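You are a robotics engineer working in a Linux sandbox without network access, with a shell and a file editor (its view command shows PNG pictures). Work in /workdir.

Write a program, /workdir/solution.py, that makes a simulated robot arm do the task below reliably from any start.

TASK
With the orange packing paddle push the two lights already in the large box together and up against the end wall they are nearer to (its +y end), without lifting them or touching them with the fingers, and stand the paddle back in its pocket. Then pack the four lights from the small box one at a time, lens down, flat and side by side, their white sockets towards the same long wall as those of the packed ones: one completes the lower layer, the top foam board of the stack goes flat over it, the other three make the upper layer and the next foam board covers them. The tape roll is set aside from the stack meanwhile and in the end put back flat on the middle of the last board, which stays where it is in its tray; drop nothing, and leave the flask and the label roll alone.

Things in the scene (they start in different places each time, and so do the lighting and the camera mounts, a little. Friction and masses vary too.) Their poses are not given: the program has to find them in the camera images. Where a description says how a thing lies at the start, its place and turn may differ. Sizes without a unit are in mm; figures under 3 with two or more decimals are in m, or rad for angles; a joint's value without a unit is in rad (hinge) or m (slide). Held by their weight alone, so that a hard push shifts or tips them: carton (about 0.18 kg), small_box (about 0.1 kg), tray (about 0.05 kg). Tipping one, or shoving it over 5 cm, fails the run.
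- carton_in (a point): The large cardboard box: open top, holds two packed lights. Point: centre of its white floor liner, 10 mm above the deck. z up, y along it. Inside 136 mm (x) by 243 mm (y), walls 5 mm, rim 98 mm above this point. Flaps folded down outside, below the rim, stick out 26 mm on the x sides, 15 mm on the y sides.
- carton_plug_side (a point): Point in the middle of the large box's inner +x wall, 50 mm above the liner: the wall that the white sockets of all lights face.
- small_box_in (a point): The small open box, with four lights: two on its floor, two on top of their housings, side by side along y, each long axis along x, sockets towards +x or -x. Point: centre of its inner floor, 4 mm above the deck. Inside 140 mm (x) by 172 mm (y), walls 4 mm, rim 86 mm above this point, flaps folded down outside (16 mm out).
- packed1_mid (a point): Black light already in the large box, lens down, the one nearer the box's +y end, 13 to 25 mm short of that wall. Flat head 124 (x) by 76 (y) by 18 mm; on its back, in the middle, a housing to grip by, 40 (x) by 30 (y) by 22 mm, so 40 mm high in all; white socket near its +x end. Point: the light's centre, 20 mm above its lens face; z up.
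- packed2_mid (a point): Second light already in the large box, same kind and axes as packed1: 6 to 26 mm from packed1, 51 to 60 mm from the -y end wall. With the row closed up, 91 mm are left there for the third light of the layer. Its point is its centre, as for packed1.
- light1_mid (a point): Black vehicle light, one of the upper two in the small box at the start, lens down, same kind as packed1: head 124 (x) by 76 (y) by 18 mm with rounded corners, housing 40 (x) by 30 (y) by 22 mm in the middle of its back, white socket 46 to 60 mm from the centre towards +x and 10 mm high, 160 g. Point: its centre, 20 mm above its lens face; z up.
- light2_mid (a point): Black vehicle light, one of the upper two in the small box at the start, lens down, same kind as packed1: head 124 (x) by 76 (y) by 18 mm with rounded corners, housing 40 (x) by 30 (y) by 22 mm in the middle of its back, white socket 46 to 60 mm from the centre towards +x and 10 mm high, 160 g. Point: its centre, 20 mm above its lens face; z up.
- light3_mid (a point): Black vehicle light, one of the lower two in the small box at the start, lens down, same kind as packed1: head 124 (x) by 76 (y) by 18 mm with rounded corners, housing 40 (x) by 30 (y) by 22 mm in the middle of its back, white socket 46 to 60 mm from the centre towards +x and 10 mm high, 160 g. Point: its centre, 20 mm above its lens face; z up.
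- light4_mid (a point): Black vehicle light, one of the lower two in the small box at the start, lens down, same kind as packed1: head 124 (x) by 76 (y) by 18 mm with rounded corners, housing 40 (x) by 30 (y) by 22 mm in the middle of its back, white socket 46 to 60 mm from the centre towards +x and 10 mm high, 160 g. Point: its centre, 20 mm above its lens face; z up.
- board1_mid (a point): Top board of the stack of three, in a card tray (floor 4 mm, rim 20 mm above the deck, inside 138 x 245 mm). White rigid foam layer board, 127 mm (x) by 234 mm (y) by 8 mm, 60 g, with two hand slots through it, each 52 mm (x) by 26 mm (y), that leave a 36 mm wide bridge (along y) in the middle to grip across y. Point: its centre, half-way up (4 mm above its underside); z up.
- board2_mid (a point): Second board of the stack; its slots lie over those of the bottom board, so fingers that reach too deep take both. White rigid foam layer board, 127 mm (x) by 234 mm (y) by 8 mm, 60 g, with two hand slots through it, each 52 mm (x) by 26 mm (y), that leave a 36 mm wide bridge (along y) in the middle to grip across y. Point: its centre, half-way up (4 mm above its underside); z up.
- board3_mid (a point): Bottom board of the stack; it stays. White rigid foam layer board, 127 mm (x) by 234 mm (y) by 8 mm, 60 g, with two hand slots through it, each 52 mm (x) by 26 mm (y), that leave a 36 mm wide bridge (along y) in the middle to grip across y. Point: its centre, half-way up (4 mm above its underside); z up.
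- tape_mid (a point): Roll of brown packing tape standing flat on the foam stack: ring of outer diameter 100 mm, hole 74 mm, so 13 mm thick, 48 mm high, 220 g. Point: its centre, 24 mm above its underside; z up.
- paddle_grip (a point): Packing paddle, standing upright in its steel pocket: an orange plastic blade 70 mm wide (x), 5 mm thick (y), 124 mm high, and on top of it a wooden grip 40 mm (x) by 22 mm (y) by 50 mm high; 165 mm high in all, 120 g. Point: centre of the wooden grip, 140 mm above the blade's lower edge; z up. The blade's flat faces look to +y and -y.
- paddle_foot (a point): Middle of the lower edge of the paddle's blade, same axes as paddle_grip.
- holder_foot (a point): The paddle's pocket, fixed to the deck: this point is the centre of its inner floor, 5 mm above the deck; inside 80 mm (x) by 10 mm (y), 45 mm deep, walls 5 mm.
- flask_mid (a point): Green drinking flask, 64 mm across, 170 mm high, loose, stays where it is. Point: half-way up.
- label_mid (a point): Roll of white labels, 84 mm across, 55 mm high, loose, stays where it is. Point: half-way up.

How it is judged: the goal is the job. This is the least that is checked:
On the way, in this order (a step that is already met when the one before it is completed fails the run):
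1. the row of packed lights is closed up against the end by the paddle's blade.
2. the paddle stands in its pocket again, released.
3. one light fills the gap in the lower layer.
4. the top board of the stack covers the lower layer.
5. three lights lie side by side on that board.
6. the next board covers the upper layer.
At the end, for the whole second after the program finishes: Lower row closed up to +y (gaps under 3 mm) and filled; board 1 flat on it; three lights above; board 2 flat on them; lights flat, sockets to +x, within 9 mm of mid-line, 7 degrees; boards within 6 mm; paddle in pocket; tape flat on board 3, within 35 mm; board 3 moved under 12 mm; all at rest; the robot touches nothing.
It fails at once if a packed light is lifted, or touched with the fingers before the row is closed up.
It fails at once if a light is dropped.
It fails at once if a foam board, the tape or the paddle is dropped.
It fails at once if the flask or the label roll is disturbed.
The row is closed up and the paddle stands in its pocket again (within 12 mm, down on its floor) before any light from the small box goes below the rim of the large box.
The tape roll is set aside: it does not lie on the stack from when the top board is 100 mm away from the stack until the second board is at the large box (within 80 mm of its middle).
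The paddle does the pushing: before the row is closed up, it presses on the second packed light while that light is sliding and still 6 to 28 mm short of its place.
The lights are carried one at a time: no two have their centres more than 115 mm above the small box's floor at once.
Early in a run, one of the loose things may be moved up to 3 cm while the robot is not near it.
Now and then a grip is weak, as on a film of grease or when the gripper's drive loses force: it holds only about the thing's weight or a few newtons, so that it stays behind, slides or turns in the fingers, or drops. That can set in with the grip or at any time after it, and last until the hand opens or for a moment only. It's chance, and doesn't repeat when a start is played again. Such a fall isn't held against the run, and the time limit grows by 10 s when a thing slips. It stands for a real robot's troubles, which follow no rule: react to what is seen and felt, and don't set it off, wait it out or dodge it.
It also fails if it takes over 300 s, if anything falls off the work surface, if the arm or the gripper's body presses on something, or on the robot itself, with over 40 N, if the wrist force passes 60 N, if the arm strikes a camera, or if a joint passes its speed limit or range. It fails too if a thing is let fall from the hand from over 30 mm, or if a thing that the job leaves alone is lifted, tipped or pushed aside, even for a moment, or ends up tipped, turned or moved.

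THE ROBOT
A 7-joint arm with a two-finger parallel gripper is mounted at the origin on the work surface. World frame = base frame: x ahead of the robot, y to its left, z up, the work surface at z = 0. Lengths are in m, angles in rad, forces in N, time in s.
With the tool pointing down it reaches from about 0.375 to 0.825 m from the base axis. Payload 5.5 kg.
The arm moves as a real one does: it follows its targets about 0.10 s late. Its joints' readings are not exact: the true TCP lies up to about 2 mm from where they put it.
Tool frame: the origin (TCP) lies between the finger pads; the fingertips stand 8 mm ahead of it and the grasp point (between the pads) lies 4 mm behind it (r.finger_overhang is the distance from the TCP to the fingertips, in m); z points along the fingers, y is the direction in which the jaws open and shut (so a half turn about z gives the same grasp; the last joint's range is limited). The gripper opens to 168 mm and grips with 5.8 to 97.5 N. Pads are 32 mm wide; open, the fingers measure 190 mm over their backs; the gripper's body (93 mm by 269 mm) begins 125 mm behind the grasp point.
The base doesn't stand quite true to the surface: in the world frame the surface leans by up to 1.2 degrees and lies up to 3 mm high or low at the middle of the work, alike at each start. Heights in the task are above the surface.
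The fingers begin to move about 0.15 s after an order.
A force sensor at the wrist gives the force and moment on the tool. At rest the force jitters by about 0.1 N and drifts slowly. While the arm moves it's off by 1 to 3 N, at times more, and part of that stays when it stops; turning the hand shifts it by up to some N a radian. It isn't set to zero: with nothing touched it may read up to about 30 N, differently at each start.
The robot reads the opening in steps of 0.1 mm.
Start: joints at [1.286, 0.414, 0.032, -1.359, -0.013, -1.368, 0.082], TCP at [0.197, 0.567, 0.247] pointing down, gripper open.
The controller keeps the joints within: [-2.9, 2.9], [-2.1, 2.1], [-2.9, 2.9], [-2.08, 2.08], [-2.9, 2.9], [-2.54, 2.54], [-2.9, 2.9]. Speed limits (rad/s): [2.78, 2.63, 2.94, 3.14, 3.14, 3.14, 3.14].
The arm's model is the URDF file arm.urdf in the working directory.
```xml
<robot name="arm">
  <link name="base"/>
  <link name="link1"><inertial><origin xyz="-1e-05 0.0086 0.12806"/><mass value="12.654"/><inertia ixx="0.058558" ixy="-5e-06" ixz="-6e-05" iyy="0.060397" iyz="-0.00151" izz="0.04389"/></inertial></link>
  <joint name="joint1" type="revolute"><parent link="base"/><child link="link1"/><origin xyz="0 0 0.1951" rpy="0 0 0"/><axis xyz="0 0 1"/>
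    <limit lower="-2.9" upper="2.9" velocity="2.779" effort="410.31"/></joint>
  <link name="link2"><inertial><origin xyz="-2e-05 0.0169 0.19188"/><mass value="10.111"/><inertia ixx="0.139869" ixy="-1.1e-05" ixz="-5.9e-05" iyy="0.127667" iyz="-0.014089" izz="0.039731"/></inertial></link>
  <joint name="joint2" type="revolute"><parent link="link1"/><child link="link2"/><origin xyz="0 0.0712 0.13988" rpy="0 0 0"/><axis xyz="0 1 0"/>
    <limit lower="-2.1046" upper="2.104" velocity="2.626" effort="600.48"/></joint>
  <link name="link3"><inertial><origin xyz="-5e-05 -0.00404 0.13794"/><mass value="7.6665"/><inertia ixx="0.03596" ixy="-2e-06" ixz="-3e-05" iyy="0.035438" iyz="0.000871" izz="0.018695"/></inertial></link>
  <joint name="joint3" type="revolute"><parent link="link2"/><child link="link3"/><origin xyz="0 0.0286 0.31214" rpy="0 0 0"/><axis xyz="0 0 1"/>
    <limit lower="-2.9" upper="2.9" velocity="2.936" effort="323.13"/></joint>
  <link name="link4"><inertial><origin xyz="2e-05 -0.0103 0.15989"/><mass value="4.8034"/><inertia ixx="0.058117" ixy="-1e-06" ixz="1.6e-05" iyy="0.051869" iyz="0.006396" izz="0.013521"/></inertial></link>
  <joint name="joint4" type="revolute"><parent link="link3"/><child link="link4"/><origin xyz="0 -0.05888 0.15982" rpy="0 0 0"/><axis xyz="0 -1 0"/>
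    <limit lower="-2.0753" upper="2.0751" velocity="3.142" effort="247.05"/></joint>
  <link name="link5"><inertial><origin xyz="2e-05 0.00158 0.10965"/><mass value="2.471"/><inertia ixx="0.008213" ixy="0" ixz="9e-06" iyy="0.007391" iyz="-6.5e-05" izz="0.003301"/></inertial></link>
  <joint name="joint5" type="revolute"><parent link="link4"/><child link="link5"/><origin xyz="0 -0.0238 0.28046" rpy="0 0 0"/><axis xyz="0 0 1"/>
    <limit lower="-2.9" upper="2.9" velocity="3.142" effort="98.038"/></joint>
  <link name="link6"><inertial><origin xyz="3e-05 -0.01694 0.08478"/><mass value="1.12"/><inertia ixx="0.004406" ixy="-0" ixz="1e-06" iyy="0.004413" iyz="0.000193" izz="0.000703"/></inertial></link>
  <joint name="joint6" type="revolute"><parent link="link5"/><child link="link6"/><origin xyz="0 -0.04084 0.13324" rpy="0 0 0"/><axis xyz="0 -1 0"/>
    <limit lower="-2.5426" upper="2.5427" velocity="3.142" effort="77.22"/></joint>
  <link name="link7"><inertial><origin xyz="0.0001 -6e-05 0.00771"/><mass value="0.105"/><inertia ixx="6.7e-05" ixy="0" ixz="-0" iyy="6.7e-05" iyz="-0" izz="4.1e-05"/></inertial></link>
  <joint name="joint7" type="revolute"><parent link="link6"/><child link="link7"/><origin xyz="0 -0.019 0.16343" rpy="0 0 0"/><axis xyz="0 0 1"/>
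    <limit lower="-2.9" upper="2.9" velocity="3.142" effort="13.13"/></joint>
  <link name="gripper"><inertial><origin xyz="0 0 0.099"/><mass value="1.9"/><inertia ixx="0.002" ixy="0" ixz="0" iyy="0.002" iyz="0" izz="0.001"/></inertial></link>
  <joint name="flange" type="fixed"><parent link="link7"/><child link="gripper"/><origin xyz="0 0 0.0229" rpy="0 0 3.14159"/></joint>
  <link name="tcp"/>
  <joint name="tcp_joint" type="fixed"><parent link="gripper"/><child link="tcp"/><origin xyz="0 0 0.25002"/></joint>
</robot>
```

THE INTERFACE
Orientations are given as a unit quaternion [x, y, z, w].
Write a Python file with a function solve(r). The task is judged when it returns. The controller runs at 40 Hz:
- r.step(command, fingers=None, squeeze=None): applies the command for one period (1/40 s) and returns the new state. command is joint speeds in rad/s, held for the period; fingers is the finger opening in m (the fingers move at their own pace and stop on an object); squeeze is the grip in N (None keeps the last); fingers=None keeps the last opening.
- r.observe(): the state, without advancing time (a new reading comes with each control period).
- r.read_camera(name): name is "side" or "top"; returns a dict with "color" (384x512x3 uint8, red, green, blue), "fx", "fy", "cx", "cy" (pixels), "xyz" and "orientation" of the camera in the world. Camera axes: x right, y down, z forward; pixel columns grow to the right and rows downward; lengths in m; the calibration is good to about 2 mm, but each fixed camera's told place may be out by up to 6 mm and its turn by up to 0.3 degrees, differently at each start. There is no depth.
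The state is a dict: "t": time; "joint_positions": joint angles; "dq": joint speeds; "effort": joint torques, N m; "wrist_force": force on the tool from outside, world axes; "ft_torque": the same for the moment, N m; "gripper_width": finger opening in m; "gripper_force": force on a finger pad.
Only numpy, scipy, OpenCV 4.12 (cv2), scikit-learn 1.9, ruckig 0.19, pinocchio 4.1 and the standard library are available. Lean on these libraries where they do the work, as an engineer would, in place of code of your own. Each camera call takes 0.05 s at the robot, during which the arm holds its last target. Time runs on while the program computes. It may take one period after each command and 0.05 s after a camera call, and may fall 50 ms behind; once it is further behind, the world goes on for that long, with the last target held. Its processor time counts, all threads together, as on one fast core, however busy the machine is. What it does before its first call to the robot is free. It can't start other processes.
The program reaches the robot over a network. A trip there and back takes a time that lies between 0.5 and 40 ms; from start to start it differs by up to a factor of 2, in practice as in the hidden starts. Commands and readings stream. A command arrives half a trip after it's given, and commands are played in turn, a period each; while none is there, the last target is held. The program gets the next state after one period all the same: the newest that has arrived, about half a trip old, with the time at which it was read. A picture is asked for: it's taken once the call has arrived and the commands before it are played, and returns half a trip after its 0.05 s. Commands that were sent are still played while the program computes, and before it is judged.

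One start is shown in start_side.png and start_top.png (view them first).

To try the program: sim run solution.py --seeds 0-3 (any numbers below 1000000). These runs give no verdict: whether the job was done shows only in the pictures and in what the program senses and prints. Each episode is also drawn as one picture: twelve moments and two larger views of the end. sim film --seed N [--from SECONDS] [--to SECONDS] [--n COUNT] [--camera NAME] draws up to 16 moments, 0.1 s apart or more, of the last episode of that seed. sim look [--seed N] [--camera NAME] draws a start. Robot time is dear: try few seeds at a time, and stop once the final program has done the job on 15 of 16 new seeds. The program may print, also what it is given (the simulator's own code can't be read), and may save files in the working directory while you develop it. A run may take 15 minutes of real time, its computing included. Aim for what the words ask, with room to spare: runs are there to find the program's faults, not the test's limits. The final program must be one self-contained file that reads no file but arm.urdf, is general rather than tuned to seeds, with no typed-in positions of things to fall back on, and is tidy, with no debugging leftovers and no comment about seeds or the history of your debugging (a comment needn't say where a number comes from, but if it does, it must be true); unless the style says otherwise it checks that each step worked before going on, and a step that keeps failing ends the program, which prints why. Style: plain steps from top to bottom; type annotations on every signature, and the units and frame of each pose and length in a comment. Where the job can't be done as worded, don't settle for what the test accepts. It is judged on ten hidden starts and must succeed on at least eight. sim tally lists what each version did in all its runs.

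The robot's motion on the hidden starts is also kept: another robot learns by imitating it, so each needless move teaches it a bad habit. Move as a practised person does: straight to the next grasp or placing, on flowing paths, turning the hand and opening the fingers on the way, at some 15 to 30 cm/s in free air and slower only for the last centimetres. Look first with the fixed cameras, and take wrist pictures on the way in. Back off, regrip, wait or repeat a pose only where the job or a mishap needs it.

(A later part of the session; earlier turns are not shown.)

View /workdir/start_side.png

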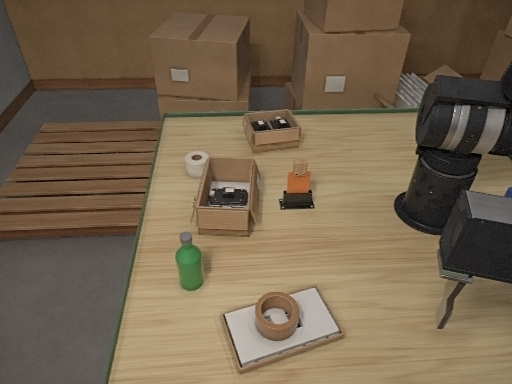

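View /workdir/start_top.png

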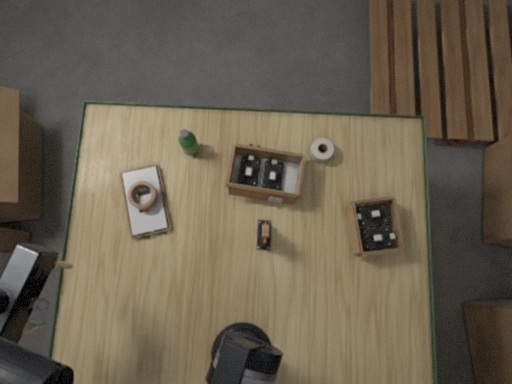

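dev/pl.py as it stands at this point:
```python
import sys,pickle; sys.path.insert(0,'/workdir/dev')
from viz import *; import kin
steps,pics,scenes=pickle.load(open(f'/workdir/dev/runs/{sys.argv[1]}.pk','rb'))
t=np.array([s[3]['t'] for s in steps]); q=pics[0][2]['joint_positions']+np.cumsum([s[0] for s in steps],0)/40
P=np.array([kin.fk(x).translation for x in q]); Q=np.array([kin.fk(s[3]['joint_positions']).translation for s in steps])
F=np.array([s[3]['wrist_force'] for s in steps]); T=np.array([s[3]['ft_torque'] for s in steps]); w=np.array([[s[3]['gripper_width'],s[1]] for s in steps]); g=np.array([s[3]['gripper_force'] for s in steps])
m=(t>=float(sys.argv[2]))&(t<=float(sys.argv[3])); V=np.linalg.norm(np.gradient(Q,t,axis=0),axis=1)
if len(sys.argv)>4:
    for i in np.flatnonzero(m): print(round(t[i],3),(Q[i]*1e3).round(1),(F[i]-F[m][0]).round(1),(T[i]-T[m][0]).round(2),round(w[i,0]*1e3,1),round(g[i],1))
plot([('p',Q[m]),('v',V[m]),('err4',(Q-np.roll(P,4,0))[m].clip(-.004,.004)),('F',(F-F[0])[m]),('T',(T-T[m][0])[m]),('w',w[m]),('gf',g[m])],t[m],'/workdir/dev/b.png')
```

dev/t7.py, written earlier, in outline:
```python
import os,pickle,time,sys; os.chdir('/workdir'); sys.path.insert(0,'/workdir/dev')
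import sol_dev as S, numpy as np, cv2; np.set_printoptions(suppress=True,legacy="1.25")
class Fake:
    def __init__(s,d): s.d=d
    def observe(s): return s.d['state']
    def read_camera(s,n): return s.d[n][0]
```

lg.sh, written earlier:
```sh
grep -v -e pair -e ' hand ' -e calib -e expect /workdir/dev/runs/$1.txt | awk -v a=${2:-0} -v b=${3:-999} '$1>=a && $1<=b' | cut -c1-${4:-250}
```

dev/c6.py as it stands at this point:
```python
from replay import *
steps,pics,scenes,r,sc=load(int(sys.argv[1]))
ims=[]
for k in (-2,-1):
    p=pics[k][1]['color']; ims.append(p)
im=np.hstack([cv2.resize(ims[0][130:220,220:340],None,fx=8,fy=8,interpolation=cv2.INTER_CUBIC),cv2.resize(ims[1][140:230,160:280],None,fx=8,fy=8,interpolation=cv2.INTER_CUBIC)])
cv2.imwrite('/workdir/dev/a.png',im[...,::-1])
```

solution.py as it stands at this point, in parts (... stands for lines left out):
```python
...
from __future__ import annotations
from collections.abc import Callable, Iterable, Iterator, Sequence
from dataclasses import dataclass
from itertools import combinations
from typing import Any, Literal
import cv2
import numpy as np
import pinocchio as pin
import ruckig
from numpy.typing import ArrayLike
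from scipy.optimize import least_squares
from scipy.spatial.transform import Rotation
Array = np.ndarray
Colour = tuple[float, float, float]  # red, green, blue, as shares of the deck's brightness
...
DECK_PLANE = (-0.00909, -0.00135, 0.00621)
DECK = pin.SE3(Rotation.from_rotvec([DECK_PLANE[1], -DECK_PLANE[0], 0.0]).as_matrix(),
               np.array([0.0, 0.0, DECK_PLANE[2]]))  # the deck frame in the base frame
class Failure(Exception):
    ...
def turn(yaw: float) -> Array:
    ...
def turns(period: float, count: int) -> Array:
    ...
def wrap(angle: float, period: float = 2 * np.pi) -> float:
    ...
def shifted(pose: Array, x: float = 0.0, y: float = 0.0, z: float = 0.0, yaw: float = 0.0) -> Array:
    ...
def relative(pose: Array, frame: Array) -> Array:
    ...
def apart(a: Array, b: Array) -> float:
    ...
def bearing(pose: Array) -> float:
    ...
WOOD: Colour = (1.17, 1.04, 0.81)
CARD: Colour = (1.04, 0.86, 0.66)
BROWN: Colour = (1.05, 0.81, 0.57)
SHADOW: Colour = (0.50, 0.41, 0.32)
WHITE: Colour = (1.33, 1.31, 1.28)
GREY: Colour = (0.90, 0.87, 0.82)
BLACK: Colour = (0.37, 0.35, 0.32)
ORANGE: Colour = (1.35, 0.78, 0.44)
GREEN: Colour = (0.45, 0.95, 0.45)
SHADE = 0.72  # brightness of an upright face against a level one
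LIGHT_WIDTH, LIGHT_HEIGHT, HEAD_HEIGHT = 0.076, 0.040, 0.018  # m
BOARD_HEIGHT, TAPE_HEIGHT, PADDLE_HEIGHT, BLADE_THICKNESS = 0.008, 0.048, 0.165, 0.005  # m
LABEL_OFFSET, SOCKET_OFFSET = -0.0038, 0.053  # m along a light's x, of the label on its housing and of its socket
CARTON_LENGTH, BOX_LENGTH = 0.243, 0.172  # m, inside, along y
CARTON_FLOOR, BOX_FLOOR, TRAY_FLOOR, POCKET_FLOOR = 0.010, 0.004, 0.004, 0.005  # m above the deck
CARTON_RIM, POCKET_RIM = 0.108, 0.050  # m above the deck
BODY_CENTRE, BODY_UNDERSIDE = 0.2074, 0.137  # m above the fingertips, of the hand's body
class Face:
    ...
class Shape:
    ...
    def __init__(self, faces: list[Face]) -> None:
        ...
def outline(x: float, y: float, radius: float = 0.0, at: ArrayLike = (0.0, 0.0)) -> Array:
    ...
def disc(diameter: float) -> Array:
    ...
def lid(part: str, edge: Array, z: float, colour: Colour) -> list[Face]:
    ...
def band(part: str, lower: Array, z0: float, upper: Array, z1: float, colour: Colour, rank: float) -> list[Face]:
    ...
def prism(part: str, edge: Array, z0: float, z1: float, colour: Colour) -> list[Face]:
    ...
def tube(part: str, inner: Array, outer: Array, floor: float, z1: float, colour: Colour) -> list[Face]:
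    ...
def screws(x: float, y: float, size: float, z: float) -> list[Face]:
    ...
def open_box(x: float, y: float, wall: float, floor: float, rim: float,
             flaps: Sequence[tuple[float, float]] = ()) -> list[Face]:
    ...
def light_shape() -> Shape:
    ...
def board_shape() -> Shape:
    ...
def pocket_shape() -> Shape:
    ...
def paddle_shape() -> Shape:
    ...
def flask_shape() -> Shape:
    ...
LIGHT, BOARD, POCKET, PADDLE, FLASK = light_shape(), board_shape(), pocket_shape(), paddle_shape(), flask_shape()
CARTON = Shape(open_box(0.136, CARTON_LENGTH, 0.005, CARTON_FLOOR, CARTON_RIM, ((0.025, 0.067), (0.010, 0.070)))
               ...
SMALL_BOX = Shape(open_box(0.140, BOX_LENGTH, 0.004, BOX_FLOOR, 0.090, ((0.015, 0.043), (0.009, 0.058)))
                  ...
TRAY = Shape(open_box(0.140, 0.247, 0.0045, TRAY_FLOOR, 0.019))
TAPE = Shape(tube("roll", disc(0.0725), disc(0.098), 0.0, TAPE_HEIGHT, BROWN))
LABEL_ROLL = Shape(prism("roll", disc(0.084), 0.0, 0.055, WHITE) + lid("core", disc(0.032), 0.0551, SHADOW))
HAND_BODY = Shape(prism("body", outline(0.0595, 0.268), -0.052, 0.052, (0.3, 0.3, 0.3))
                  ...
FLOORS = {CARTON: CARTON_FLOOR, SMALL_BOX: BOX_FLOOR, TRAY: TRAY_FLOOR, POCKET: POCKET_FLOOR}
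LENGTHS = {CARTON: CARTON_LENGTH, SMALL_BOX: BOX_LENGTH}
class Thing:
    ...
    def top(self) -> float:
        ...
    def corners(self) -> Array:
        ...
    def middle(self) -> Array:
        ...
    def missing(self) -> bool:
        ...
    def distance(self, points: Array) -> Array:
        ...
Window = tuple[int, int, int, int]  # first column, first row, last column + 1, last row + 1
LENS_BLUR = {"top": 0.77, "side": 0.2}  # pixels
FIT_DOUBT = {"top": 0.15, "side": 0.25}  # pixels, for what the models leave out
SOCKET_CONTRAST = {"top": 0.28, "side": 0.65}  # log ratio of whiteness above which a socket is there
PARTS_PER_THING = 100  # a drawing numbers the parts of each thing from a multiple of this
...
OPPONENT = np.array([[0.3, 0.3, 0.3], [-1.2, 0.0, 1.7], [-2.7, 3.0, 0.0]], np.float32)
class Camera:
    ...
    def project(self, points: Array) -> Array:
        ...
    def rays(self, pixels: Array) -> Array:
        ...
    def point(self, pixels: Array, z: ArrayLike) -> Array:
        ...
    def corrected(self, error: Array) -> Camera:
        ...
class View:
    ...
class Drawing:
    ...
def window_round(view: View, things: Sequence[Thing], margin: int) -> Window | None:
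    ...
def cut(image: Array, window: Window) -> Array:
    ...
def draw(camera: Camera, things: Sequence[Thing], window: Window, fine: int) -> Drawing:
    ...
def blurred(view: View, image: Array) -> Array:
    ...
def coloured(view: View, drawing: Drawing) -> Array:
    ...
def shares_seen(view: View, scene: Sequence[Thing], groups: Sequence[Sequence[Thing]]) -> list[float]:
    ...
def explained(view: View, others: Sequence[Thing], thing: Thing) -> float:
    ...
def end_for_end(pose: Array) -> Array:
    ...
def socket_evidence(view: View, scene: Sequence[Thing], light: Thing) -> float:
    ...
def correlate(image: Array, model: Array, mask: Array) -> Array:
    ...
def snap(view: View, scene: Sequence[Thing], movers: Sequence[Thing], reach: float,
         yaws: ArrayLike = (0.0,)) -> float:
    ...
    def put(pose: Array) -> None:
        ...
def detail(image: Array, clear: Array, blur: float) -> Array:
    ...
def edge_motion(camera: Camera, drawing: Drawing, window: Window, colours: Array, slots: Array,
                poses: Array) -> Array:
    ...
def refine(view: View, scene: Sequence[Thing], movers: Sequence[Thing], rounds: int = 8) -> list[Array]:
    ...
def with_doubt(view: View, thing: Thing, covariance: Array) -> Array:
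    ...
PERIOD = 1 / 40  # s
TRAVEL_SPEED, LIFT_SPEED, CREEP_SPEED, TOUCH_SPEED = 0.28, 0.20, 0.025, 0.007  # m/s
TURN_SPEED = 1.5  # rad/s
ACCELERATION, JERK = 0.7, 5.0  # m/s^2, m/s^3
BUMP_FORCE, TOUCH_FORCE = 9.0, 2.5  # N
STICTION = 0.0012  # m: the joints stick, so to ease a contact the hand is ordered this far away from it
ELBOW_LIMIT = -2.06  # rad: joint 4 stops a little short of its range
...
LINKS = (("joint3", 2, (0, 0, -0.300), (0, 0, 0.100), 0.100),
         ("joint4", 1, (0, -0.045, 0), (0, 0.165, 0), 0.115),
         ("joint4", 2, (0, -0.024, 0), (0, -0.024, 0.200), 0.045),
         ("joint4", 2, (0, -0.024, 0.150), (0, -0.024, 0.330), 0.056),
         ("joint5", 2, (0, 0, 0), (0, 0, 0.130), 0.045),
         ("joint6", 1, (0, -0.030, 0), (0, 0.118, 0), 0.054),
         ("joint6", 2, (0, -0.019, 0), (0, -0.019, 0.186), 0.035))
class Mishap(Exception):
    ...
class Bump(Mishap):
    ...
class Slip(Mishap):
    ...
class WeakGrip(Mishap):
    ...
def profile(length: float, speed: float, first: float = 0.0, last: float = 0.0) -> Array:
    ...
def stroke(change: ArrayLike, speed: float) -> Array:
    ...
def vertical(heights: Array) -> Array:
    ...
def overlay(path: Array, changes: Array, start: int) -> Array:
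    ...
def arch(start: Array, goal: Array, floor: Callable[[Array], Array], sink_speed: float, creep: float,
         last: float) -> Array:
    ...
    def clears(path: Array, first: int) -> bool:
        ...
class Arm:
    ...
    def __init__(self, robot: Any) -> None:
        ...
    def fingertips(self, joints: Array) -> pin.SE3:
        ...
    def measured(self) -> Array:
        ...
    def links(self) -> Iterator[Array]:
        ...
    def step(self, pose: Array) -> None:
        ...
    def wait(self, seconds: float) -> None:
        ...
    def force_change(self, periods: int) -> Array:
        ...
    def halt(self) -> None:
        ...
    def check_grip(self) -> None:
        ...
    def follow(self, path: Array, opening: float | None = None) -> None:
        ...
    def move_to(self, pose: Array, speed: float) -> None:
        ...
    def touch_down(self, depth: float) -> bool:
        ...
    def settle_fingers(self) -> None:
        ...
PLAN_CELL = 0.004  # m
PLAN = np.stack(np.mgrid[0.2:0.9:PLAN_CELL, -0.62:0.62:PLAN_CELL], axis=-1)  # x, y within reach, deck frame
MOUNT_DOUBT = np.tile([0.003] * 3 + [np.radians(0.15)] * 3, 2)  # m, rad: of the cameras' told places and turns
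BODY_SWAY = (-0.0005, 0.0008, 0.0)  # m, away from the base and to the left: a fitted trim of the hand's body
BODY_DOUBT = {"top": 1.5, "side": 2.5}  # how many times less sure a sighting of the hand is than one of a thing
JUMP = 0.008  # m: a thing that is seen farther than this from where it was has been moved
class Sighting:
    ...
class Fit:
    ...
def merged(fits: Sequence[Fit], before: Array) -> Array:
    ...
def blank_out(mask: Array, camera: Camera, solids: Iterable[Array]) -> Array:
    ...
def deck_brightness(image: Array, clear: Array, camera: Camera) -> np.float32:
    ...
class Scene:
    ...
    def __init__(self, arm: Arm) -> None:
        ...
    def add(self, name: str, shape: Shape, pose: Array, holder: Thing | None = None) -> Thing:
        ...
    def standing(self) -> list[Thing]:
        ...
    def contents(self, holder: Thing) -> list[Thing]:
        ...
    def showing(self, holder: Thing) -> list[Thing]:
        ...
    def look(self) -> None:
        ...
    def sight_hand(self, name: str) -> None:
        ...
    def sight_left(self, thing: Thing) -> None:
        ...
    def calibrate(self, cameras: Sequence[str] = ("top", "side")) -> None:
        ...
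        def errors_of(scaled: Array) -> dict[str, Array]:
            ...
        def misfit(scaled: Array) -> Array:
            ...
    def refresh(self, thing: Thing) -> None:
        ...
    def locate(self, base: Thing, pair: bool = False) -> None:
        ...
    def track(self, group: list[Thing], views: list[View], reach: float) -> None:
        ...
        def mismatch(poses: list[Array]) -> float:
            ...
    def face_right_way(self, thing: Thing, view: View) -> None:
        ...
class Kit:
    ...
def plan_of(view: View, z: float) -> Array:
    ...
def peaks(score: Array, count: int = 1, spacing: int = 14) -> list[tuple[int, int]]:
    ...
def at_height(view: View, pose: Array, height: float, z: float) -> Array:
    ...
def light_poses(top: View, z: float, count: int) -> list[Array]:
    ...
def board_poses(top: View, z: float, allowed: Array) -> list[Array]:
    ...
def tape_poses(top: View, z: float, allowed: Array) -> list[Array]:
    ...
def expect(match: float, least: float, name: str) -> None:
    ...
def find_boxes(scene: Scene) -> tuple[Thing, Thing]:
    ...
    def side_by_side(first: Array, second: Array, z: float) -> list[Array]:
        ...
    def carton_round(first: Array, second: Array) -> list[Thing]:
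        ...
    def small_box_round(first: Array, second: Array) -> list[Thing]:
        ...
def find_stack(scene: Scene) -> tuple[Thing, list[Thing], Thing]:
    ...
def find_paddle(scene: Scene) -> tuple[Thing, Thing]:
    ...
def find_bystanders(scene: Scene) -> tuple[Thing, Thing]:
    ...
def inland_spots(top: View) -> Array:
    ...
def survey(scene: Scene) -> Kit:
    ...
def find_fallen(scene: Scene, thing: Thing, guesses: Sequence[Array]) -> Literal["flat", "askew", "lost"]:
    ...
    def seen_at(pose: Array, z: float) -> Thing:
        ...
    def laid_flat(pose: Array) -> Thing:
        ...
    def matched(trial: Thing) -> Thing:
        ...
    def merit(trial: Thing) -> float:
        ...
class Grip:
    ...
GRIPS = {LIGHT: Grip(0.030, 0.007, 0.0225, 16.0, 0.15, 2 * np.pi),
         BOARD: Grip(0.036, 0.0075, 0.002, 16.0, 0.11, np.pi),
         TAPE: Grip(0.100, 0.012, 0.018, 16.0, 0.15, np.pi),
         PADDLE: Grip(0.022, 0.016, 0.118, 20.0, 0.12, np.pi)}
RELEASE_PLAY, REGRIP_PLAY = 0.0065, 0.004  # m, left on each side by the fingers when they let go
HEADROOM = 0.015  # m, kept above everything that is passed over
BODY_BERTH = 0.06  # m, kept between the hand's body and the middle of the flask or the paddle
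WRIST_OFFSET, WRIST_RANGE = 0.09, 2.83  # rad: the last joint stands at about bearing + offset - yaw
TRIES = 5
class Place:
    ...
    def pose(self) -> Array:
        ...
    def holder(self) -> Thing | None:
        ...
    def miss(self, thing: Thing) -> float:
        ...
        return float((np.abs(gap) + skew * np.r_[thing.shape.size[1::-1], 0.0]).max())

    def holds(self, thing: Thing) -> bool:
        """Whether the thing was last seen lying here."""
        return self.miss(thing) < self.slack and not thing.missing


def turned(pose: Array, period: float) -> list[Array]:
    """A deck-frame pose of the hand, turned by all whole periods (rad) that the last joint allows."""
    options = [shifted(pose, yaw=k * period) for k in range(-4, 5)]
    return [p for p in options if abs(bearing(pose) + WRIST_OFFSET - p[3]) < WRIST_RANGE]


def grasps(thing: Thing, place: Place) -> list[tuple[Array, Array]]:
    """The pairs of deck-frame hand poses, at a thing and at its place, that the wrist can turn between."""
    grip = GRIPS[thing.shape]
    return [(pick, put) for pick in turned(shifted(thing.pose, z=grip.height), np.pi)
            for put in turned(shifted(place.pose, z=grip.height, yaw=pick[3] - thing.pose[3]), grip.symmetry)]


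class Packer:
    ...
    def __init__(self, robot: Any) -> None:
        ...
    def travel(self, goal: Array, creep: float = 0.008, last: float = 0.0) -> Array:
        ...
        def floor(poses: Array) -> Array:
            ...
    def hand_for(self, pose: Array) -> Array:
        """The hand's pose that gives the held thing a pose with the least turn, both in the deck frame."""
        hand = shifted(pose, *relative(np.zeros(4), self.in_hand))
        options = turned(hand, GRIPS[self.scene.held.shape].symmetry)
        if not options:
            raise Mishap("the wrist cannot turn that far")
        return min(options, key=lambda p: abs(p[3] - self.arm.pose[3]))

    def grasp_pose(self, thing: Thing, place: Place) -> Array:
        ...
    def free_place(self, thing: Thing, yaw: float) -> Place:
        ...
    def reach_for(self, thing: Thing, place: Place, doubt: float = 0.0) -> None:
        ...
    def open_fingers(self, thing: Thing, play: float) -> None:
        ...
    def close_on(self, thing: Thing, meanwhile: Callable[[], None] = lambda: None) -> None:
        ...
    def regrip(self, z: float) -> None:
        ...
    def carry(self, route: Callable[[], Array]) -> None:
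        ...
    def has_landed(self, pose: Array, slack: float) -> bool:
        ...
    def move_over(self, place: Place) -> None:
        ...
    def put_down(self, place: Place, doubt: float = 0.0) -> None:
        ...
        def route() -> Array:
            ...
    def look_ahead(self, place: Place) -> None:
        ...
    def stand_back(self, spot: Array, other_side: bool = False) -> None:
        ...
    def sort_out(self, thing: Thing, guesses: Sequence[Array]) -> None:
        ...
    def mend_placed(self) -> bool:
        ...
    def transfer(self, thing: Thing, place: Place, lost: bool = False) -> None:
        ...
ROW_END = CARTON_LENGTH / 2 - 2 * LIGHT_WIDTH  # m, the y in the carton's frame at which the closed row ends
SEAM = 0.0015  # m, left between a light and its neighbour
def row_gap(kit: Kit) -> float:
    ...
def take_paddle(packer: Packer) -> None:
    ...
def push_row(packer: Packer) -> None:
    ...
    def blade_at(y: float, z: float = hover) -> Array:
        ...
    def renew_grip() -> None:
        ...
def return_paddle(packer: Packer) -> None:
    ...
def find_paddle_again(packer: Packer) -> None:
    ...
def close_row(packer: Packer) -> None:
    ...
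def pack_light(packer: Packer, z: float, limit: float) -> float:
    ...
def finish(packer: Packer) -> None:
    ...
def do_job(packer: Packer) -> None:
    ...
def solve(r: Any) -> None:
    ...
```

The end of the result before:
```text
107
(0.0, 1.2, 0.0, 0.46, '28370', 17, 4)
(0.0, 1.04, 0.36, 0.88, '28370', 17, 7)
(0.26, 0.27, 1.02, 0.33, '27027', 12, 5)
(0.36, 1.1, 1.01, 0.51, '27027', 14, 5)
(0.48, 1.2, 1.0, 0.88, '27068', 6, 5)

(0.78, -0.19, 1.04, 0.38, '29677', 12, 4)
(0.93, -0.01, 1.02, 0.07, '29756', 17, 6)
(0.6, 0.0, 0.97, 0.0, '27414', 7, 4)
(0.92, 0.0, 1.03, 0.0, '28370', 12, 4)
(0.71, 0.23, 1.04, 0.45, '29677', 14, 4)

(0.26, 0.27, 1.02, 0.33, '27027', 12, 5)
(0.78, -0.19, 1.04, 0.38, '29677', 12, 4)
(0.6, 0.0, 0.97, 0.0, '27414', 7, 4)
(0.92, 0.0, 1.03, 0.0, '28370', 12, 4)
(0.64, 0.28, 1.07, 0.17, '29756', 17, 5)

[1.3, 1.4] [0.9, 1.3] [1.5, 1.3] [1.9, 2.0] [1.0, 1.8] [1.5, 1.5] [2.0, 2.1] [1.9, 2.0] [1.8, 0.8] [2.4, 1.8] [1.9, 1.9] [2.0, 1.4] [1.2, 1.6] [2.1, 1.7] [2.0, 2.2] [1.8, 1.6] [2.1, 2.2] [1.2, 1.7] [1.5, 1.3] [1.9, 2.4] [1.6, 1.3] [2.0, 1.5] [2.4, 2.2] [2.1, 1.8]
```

```bash
cd /workdir; cat dev/inject.txt; sim run dev/wrap.py --seeds 102-103; OMP_NUM_THREADS=1 python3 dev/stat.py 27318 28370
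```

```text
{}
seed 102: ran (77.96 s, 3.2 s of it while the program computed)
  peaks (forces smoothed over 0.04 s; joint_speed as a share of its limit): {'wrist_N': 8.6, 'joint_speed': 0.61}
  printed:
    63.9 board: the grip is weak
    76.4 Done. Seen off their places, in mm: row 0.9, light 0.9, tape 0.6, board 5.6, light 1.0, light 2.5, light 1.7, board 1.6
    key 27318 t 76.4167
seed 103: ran (76.68 s, 3.45 s of it while the program computed)
  peaks (forces smoothed over 0.04 s; joint_speed as a share of its limit): {'wrist_N': 14.43, 'joint_speed': 0.64}
  printed:
    75.2 Done. Seen off their places, in mm: row 0.2, light 3.6, tape 1.3, board 5.0, light 2.5, light 1.9, light 2.1, board 1.8
    key 28370 t 75.1833
seed 102 drawn, picture: /workdir/pics/film_68_102.png
seed 103 drawn, picture: /workdir/pics/film_68_103.png
2 run
== 27318
light  pick [ 639.4 -295.4] xdir [ 0. -1.]  err(carton frame) [0.3 0.4]  seen [-0.3, -69.1] yaw 0.0 m 0.91
board  pick [538.  364.7] xdir [ 0.1 -1. ]  err(carton frame) [0.9 0. ]  seen [4.1, 0.4] yaw 0.7 m 0.87
light  pick [ 555.3 -297.5] xdir [-0.  1.]  err(carton frame) [0.4 0.8]  seen [0.8, 81.4] yaw -0.7 m 0.93
light  pick [ 639.6 -295.6] xdir [-0.  1.]  err(carton frame) [0.4 0.7]  seen [0.9, 6.7] yaw -0.8 m 0.93
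light  pick [ 553.7 -295.5] xdir [ 0.1 -1. ]  err(carton frame) [ 0.4 -0.6]  seen [-0.6, -71.7] yaw -0.3 m 0.92
board  pick [537.5 361.8] xdir [ 0.1 -1. ]  err(carton frame) [ 0.3 -0.1]  seen [1.3, -0.2] yaw -0.1 m 0.96
== 28370
light  pick [498.4 318.1] xdir [ 0.1 -1. ]  err(carton frame) [1.4 1.6]  seen [2.6, -68.7] yaw 1.0 m 0.88
board  pick [ 465.5 -317.1] xdir [ 0.1 -1. ]  err(carton frame) [0.  0.2]  seen [3.7, 0.7] yaw 0.6 m 0.85
light  pick [416.4 307.2] xdir [-0.  1.]  err(carton frame) [-0.9  0. ]  seen [-1.8, 82.9] yaw 0.2 m 0.91
light  pick [499.5 310.9] xdir [-0.  1.]  err(carton frame) [-1.2  0.4]  seen [-1.0, 4.2] yaw 0.3 m 0.92
light  pick [416.7 301.4] xdir [ 0. -1.]  err(carton frame) [ 0.8 -0.1]  seen [2.0, -73.0] yaw 0.1 m 0.86
board  pick [ 467.8 -317.5] xdir [ 0.1 -1. ]  err(carton frame) [0.3 0.1]  seen [0.4, -1.5] yaw -0.3 m 0.97
```

```bash
cd /workdir; for k in 27318 28370; do sh dev/lg.sh $k 24 75 200 | grep -E "carton|land"; done; python3 dev/pl.py 28370 36.6 38.0 p | awk 'NR%2'
```

```text
 27.21 locate carton 0.84 [638.5, -15.2, 0.0, -2.8]  [('packed light', 0.91, [-1.6, 83.3, 10.0, 0.1]), ('packed light', 0.93, [0.2, 6.9, 10.0, -0.2]), ('light', 0.91, [-0.3, -69.1, 10.0, 0.0], 1.8)]
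 30.23 land tape [0.2, -0.3, 0.4, 0.0] False
 32.74 locate carton 0.84 [638.7, -15.4, 0.0, -2.8]  [('packed light', 0.91, [-1.6, 83.1, 10.0, 0.1]), ('packed light', 0.93, [0.2, 6.6, 10.0, -0.2]), ('light', 0.91, [-0.3, -69.3, 10.0, -0.2], 2.4)]
 37.27 land board [1.4, 0.0, 0.4, -180.0] False
 40.61 locate carton 0.92 [637.2, -15.6, 0.0, -3.1]  [('board', 0.87, [4.1, 0.4, 50.0, -179.3])]
 44.71 land light [0.4, -0.1, 0.5, -0.0] False
 48.34 locate carton 0.86 [637.6, -14.1, 0.0, -3.1]  [('light', 0.93, [0.8, 81.4, 58.0, -0.7], 1.6), ('board', 0.79, [3.2, 0.1, 50.0, -179.9])]
 52.44 land light [0.3, 0.7, 0.4, 0.0] False
 55.85 locate carton 0.9 [637.6, -14.9, 0.0, -3.0]  [('light', 0.92, [0.4, 82.0, 58.0, -0.1], 2.4), ('light', 0.93, [0.9, 6.7, 58.0, -0.8], 1.7)]
 59.86 land light [0.5, 1.0, 0.4, 0.1] False
 63.47 locate carton 0.81 [638.3, -15.9, 0.0, -2.9]  [('light', 0.91, [-0.0, 82.8, 58.0, -0.2], 2.4), ('light', 0.93, [0.2, 6.7, 58.0, -0.2], 2.6), ('light', 0.92, [-0.6, -71.7, 58.0, -0.3], 2.0)]
 68.26 land board [0.8, -0.2, 0.4, 180.0] False
 72.14 locate carton 0.96 [638.6, -16.1, 0.0, -2.6]  [('board', 0.96, [1.3, -0.2, 98.0, 179.9])]
 27.29 locate carton 0.86 [556.7, 38.1, 0.0, 4.9]  [('packed light', 0.94, [-3.7, 83.7, 10.0, 0.5]), ('packed light', 0.95, [-1.7, 7.7, 10.0, 0.0]), ('light', 0.88, [2.6, -68.7, 10.0, 1.0], 2.0)]
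 30.24 land tape [-0.3, -0.2, 0.4, 0.0] False
 32.77 locate carton 0.86 [556.4, 37.3, 0.0, 4.9]  [('packed light', 0.94, [-3.5, 83.4, 10.0, 0.3]), ('packed light', 0.95, [-1.4, 7.3, 10.0, 0.0]), ('light', 0.93, [2.9, -69.3, 10.0, 1.1], 2.0)]
 37.29 land board [3.9, -0.0, 0.4, -180.0] False
 40.66 locate carton 0.88 [556.1, 36.7, 0.0, 4.8]  [('board', 0.85, [3.7, 0.7, 50.0, -179.4])]
 44.54 land light [0.4, 0.2, 0.3, 0.0] False
 48.01 locate carton 0.9 [557.0, 36.2, 0.0, 4.6]  [('light', 0.91, [-1.8, 82.9, 58.0, 0.2], 1.3), ('board', 0.94, [2.7, 1.6, 50.0, -179.1])]
 52.09 land light [0.4, -0.4, 0.4, -0.0] False
 55.52 locate carton 0.87 [556.9, 36.4, 0.0, 4.7]  [('light', 0.92, [-1.6, 82.6, 58.0, 0.2], 2.2), ('light', 0.92, [-1.0, 4.2, 58.0, 0.3], 2.6)]
 59.83 land light [0.5, 0.2, 0.4, 0.0] False
 62.86 locate carton 0.83 [557.0, 36.5, 0.0, 4.6]  [('light', 0.92, [-2.2, 82.3, 58.0, 0.4], 2.2), ('light', 0.86, [2.0, -73.0, 58.0, 0.1], 1.7), ('light', 0.93, [-1.4, 3.6, 58.0, 0.7], 2.6)]
 67.12 land board [0.6, 0.1, 0.4, -180.0] False
 70.92 locate carton 0.94 [556.9, 38.2, 0.0, 5.1]  [('board', 0.97, [0.4, -1.5, 98.0, 179.7])]
 73.81 land tape [-0.1, -0.5, 0.3, 0.0] False
36.617 [559.5  37.9  71.7] [0. 0. 0.] [0. 0. 0.] 35.8 16.0
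36.667 [559.8  37.9  70.8] [-0.5 -0.6 -0.1] [-0.01  0.02 -0.01] 35.8 16.0
36.717 [559.7  37.8  69.7] [-0.  -0.2 -0.4] [-0.01  0.02 -0.  ] 35.8 16.0
36.767 [559.6  37.8  68.4] [-1.1 -1.1 -0.5] [-0.01  0.03 -0.  ] 35.8 16.0
36.817 [559.5  37.8  67. ] [-1.3 -0.7 -0.4] [-0.    0.02 -0.  ] 35.8 16.0
36.867 [559.4  37.7  65.5] [-0.7 -0.5 -0.5] [-0.01  0.01  0.  ] 35.8 16.0
36.917 [559.2  37.6  64.2] [ 0.  -0.7 -1. ] [-0.01  0.    0.  ] 35.8 16.0
36.967 [559.   37.6  63. ] [ 0.7 -0.5 -0.6] [-0.01 -0.01  0.02] 35.8 16.0
37.017 [558.9  37.6  62.2] [ 0.1 -0.7 -0.3] [-0.01  0.01  0.01] 35.8 16.0
37.067 [558.9  37.5  61.7] [-0.  -0.7 -0.1] [-0.02  0.01  0.  ] 35.8 16.0
37.117 [559.   37.6  61.5] [-1.3 -0.6  7. ] [0.19 0.4  0.03] 35.8 16.0
37.167 [559.1  37.6  61.5] [-1.5  0.   9.8] [0.34 0.44 0.02] 35.8 16.0
37.217 [559.1  37.5  61.5] [-1.4 -0.1 10. ] [0.35 0.44 0.02] 35.8 16.0
37.267 [559.1  37.6  61.5] [-1.5 -0.  10.2] [0.35 0.44 0.02] 35.8 16.0
37.508 [559.   37.5  61.4] [-0.1 -0.7  0.8] [-0.01  0.01  0.  ] 48.8 0.0
37.558 [559.   37.6  61.4] [ 0.1 -0.7  0.8] [-0.01  0.01 -0.  ] 48.9 0.0
37.608 [559.   37.6  61.4] [-0.3 -0.6  0.7] [-0.01  0.01  0.  ] 48.9 0.0
37.658 [558.6  37.5  61.5] [ 0.5 -1.1  0.2] [-0.   -0.04  0.  ] 49.0 0.0
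37.708 [557.4  37.3  62.2] [ 0.2 -0.8 -0.6] [-0.01  0.01  0.  ] 49.0 0.0
37.758 [556.5  37.1  64.1] [-0.3 -0.4 -0.9] [-0.01  0.05 -0.  ] 49.0 0.0
37.808 [556.2  37.   68.1] [-0.2 -0.1 -1.5] [-0.    0.05  0.  ] 49.0 0.0
37.858 [556.7  36.8  74.1] [ 0.6  0.1 -0. ] [0.01 0.02 0.01] 49.0 0.0
37.908 [557.4  36.8  82.1] [-0.4 -0.2  0.1] [0.   0.   0.01] 49.0 0.0
37.958 [558.3  36.7  91.5] [-0.9 -0.6 -0.8] [-0.02 -0.    0.  ] 49.0 0.0
```

```bash
cd /workdir; python3 - <<'E'
s=open('solution.py').read()
def rep(a,b):
    global s
    assert s.count(a)==1,a
    s=s.replace(a,b)
rep('''def turned(pose: Array, period: float) -> list[Array]:
    """A deck-frame pose of the hand, turned by all whole periods (rad) that the last joint allows."""
    options = [shifted(pose, yaw=k * period) for k in range(-4, 5)]
    return [p for p in options if abs(bearing(pose) + WRIST_OFFSET - p[3]) < WRIST_RANGE]
''','''def hand_poses(pose: Array, period: float, hold: ArrayLike) -> list[Array]:
    """The hand's deck-frame poses at a thing's, turned by all whole periods (rad) that the last joint allows.

    `hold` is the hand's pose in the thing's frame.
    """
    options = [shifted(shifted(pose, yaw=k * period), *hold) for k in range(-4, 5)]
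    return [p for p in options if abs(bearing(p) + WRIST_OFFSET - p[3]) < WRIST_RANGE]
''')
rep('''    return [(pick, put) for pick in turned(shifted(thing.pose, z=grip.height), np.pi)
            for put in turned(shifted(place.pose, z=grip.height, yaw=pick[3] - thing.pose[3]), grip.symmetry)]
''','''    return [(pick, put) for pick in hand_poses(thing.pose, np.pi, (0.0, 0.0, grip.height, 0.0))
            for put in hand_poses(place.pose, grip.symmetry, relative(pick, thing.pose))]
''')
rep('''        hand = shifted(pose, *relative(np.zeros(4), self.in_hand))
        options = turned(hand, GRIPS[self.scene.held.shape].symmetry)
''','''        options = hand_poses(pose, GRIPS[self.scene.held.shape].symmetry, relative(np.zeros(4), self.in_hand))
''')
open('solution.py','w').write(s)
E
grep -n "turned(" solution.py; awk 'length>120' solution.py; cat > dev/t21.py <<'E'
from t7 import *
import importlib.util
sp=importlib.util.spec_from_file_location('old','/workdir/dev/old/solution_v11.py'); O=importlib.util.module_from_spec(sp); sys.modules['old']=O; sp.loader.exec_module(O)
rng=np.random.default_rng(0); bad=0
for i in range(3000):
    n=['LIGHT','BOARD','TAPE','PADDLE'][i%4]; p=np.r_[rng.uniform(.35,.7),rng.uniform(-.5,.5),0,rng.uniform(-5,5)]; q=np.r_[rng.uniform(.35,.7),rng.uniform(-.5,.5),0,rng.uniform(-5,5)]
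    a,b=(M.grasps(M.Thing('t',getattr(M,n),p),M.Place(None,q)) for M in(S,O))
    bad+= len(a)!=len(b) or (len(a) and not np.allclose(a,b))
print('differ',bad)
ih=np.array([.002,0,-.002,np.pi]); q=np.array([.5,0,.05,.1])
for h in S.hand_poses(q,np.pi,S.relative(np.zeros(4),ih)): print(S.relative(S.shifted(h,*ih),q))
E
python3 dev/t21.py
```

```text
differ 0
[ 0.          0.          0.         -3.14159265]
```

```bash
cd /workdir; sim run solution.py --seeds 200-203
```

```text
seed 200: ran (78.33 s, 2.93 s of it while the program computed)
  peaks (forces smoothed over 0.04 s; joint_speed as a share of its limit): {'wrist_N': 14.38, 'joint_speed': 0.57}
  printed:
    Done. Seen off their places, in mm: row 0.5, light 2.1, tape 0.8, board 3.0, light 1.2, light 1.3, light 1.1, board 1.2
seed 201: ran (75.61 s, 3.1 s of it while the program computed)
  peaks (forces smoothed over 0.04 s; joint_speed as a share of its limit): {'wrist_N': 24.46, 'joint_speed': 0.62}
  printed:
    tape: it landed early, having slid in the fingers
    Done. Seen off their places, in mm: row 0.7, light 2.0, tape 3.1, board 0.9, light 1.8, light 1.0, light 0.8, board 1.1
seed 202: ran (78.43 s, 4.62 s of it while the program computed)
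  peaks (forces smoothed over 0.04 s; joint_speed as a share of its limit): {'wrist_N': 11.0, 'joint_speed': 0.61}
  printed:
    Done. Seen off their places, in mm: row 0.4, light 1.4, tape 1.3, board 0.9, light 1.6, light 0.6, light 1.7, board 1.8
seed 203: ran (89.74 s, 3.67 s of it while the program computed)
  peaks (forces smoothed over 0.04 s; joint_speed as a share of its limit): {'wrist_N': 18.79, 'joint_speed': 0.59}
  printed:
    light: it slipped out of the fingers
    board: the grip is weak
    Done. Seen off their places, in mm: row -0.1, light 1.2, tape 0.8, board 2.8, light 2.0, light 1.6, light 1.7, board 0.4
seed 200 drawn, picture: /workdir/pics/film_72_200.png
seed 201 drawn, picture: /workdir/pics/film_72_201.png
seed 202 drawn, picture: /workdir/pics/film_72_202.png
seed 203 drawn, picture: /workdir/pics/film_72_203.png
4 run
```

```bash
cd /workdir; sim run solution.py --seeds 204-207; cat > dev/ends.py <<'E'
import sys,glob,cv2,numpy as np
ims=[]
for s in sys.argv[1:]:
    f=max(glob.glob(f'/workdir/pics/film_*_{s}.png'),key=lambda p:int(p.split('_')[-2])); im=cv2.imread(f)
    # upper layer moment (two of the late frames) and the two end views
    a=np.vstack([im[450:675,0:300],im[450:675,300:600]]); b=np.vstack([im[450:675,600:900],im[0:225,0:300]]); row=np.hstack([b[225:].repeat(1,0).copy() if 0 else b,a,im[675:]]); cv2.putText(row,s,(610,40),0,1,(0,255,255),2); ims.append(row)
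cv2.imwrite('/workdir/dev/a.png',np.vstack(ims))
E
python3 dev/ends.py 200 201 202 203
```

View /workdir/dev/a.png

```text
seed 204: ran (80.21 s, 3.91 s of it while the program computed)
  peaks (forces smoothed over 0.04 s; joint_speed as a share of its limit): {'wrist_N': 16.3, 'joint_speed': 0.61}
  printed:
    Done. Seen off their places, in mm: row -1.0, light 0.7, tape 1.2, board 2.9, light 1.2, light 1.3, light 1.0, board 0.5
seed 205: ran (76.01 s, 2.99 s of it while the program computed)
  peaks (forces smoothed over 0.04 s; joint_speed as a share of its limit): {'wrist_N': 19.2, 'joint_speed': 0.62}
  printed:
    Done. Seen off their places, in mm: row 1.0, light 2.1, tape 0.8, board 4.1, light 0.6, light 0.7, light 0.6, board 1.6
seed 206: ran (78.43 s, 3.55 s of it while the program computed)
  peaks (forces smoothed over 0.04 s; joint_speed as a share of its limit): {'wrist_N': 26.2, 'joint_speed': 0.62}
  printed:
    tape: it landed early, having slid in the fingers
    light: the grip is weak
    Done. Seen off their places, in mm: row 0.7, light 1.7, tape 1.2, board 2.7, light 2.3, light 2.5, light 1.8, board 2.2
seed 207: ran (75.79 s, 2.74 s of it while the program computed)
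  peaks (forces smoothed over 0.04 s; joint_speed as a share of its limit): {'wrist_N': 7.52, 'joint_speed': 0.61}
  printed:
    Done. Seen off their places, in mm: row 0.5, light 1.2, tape 1.2, board 4.9, light 2.8, light 1.8, light 2.0, board 0.8
seed 204 drawn, picture: /workdir/pics/film_76_204.png
seed 205 drawn, picture: /workdir/pics/film_76_205.png
seed 206 drawn, picture: /workdir/pics/film_76_206.png
seed 207 drawn, picture: /workdir/pics/film_76_207.png
4 run
```

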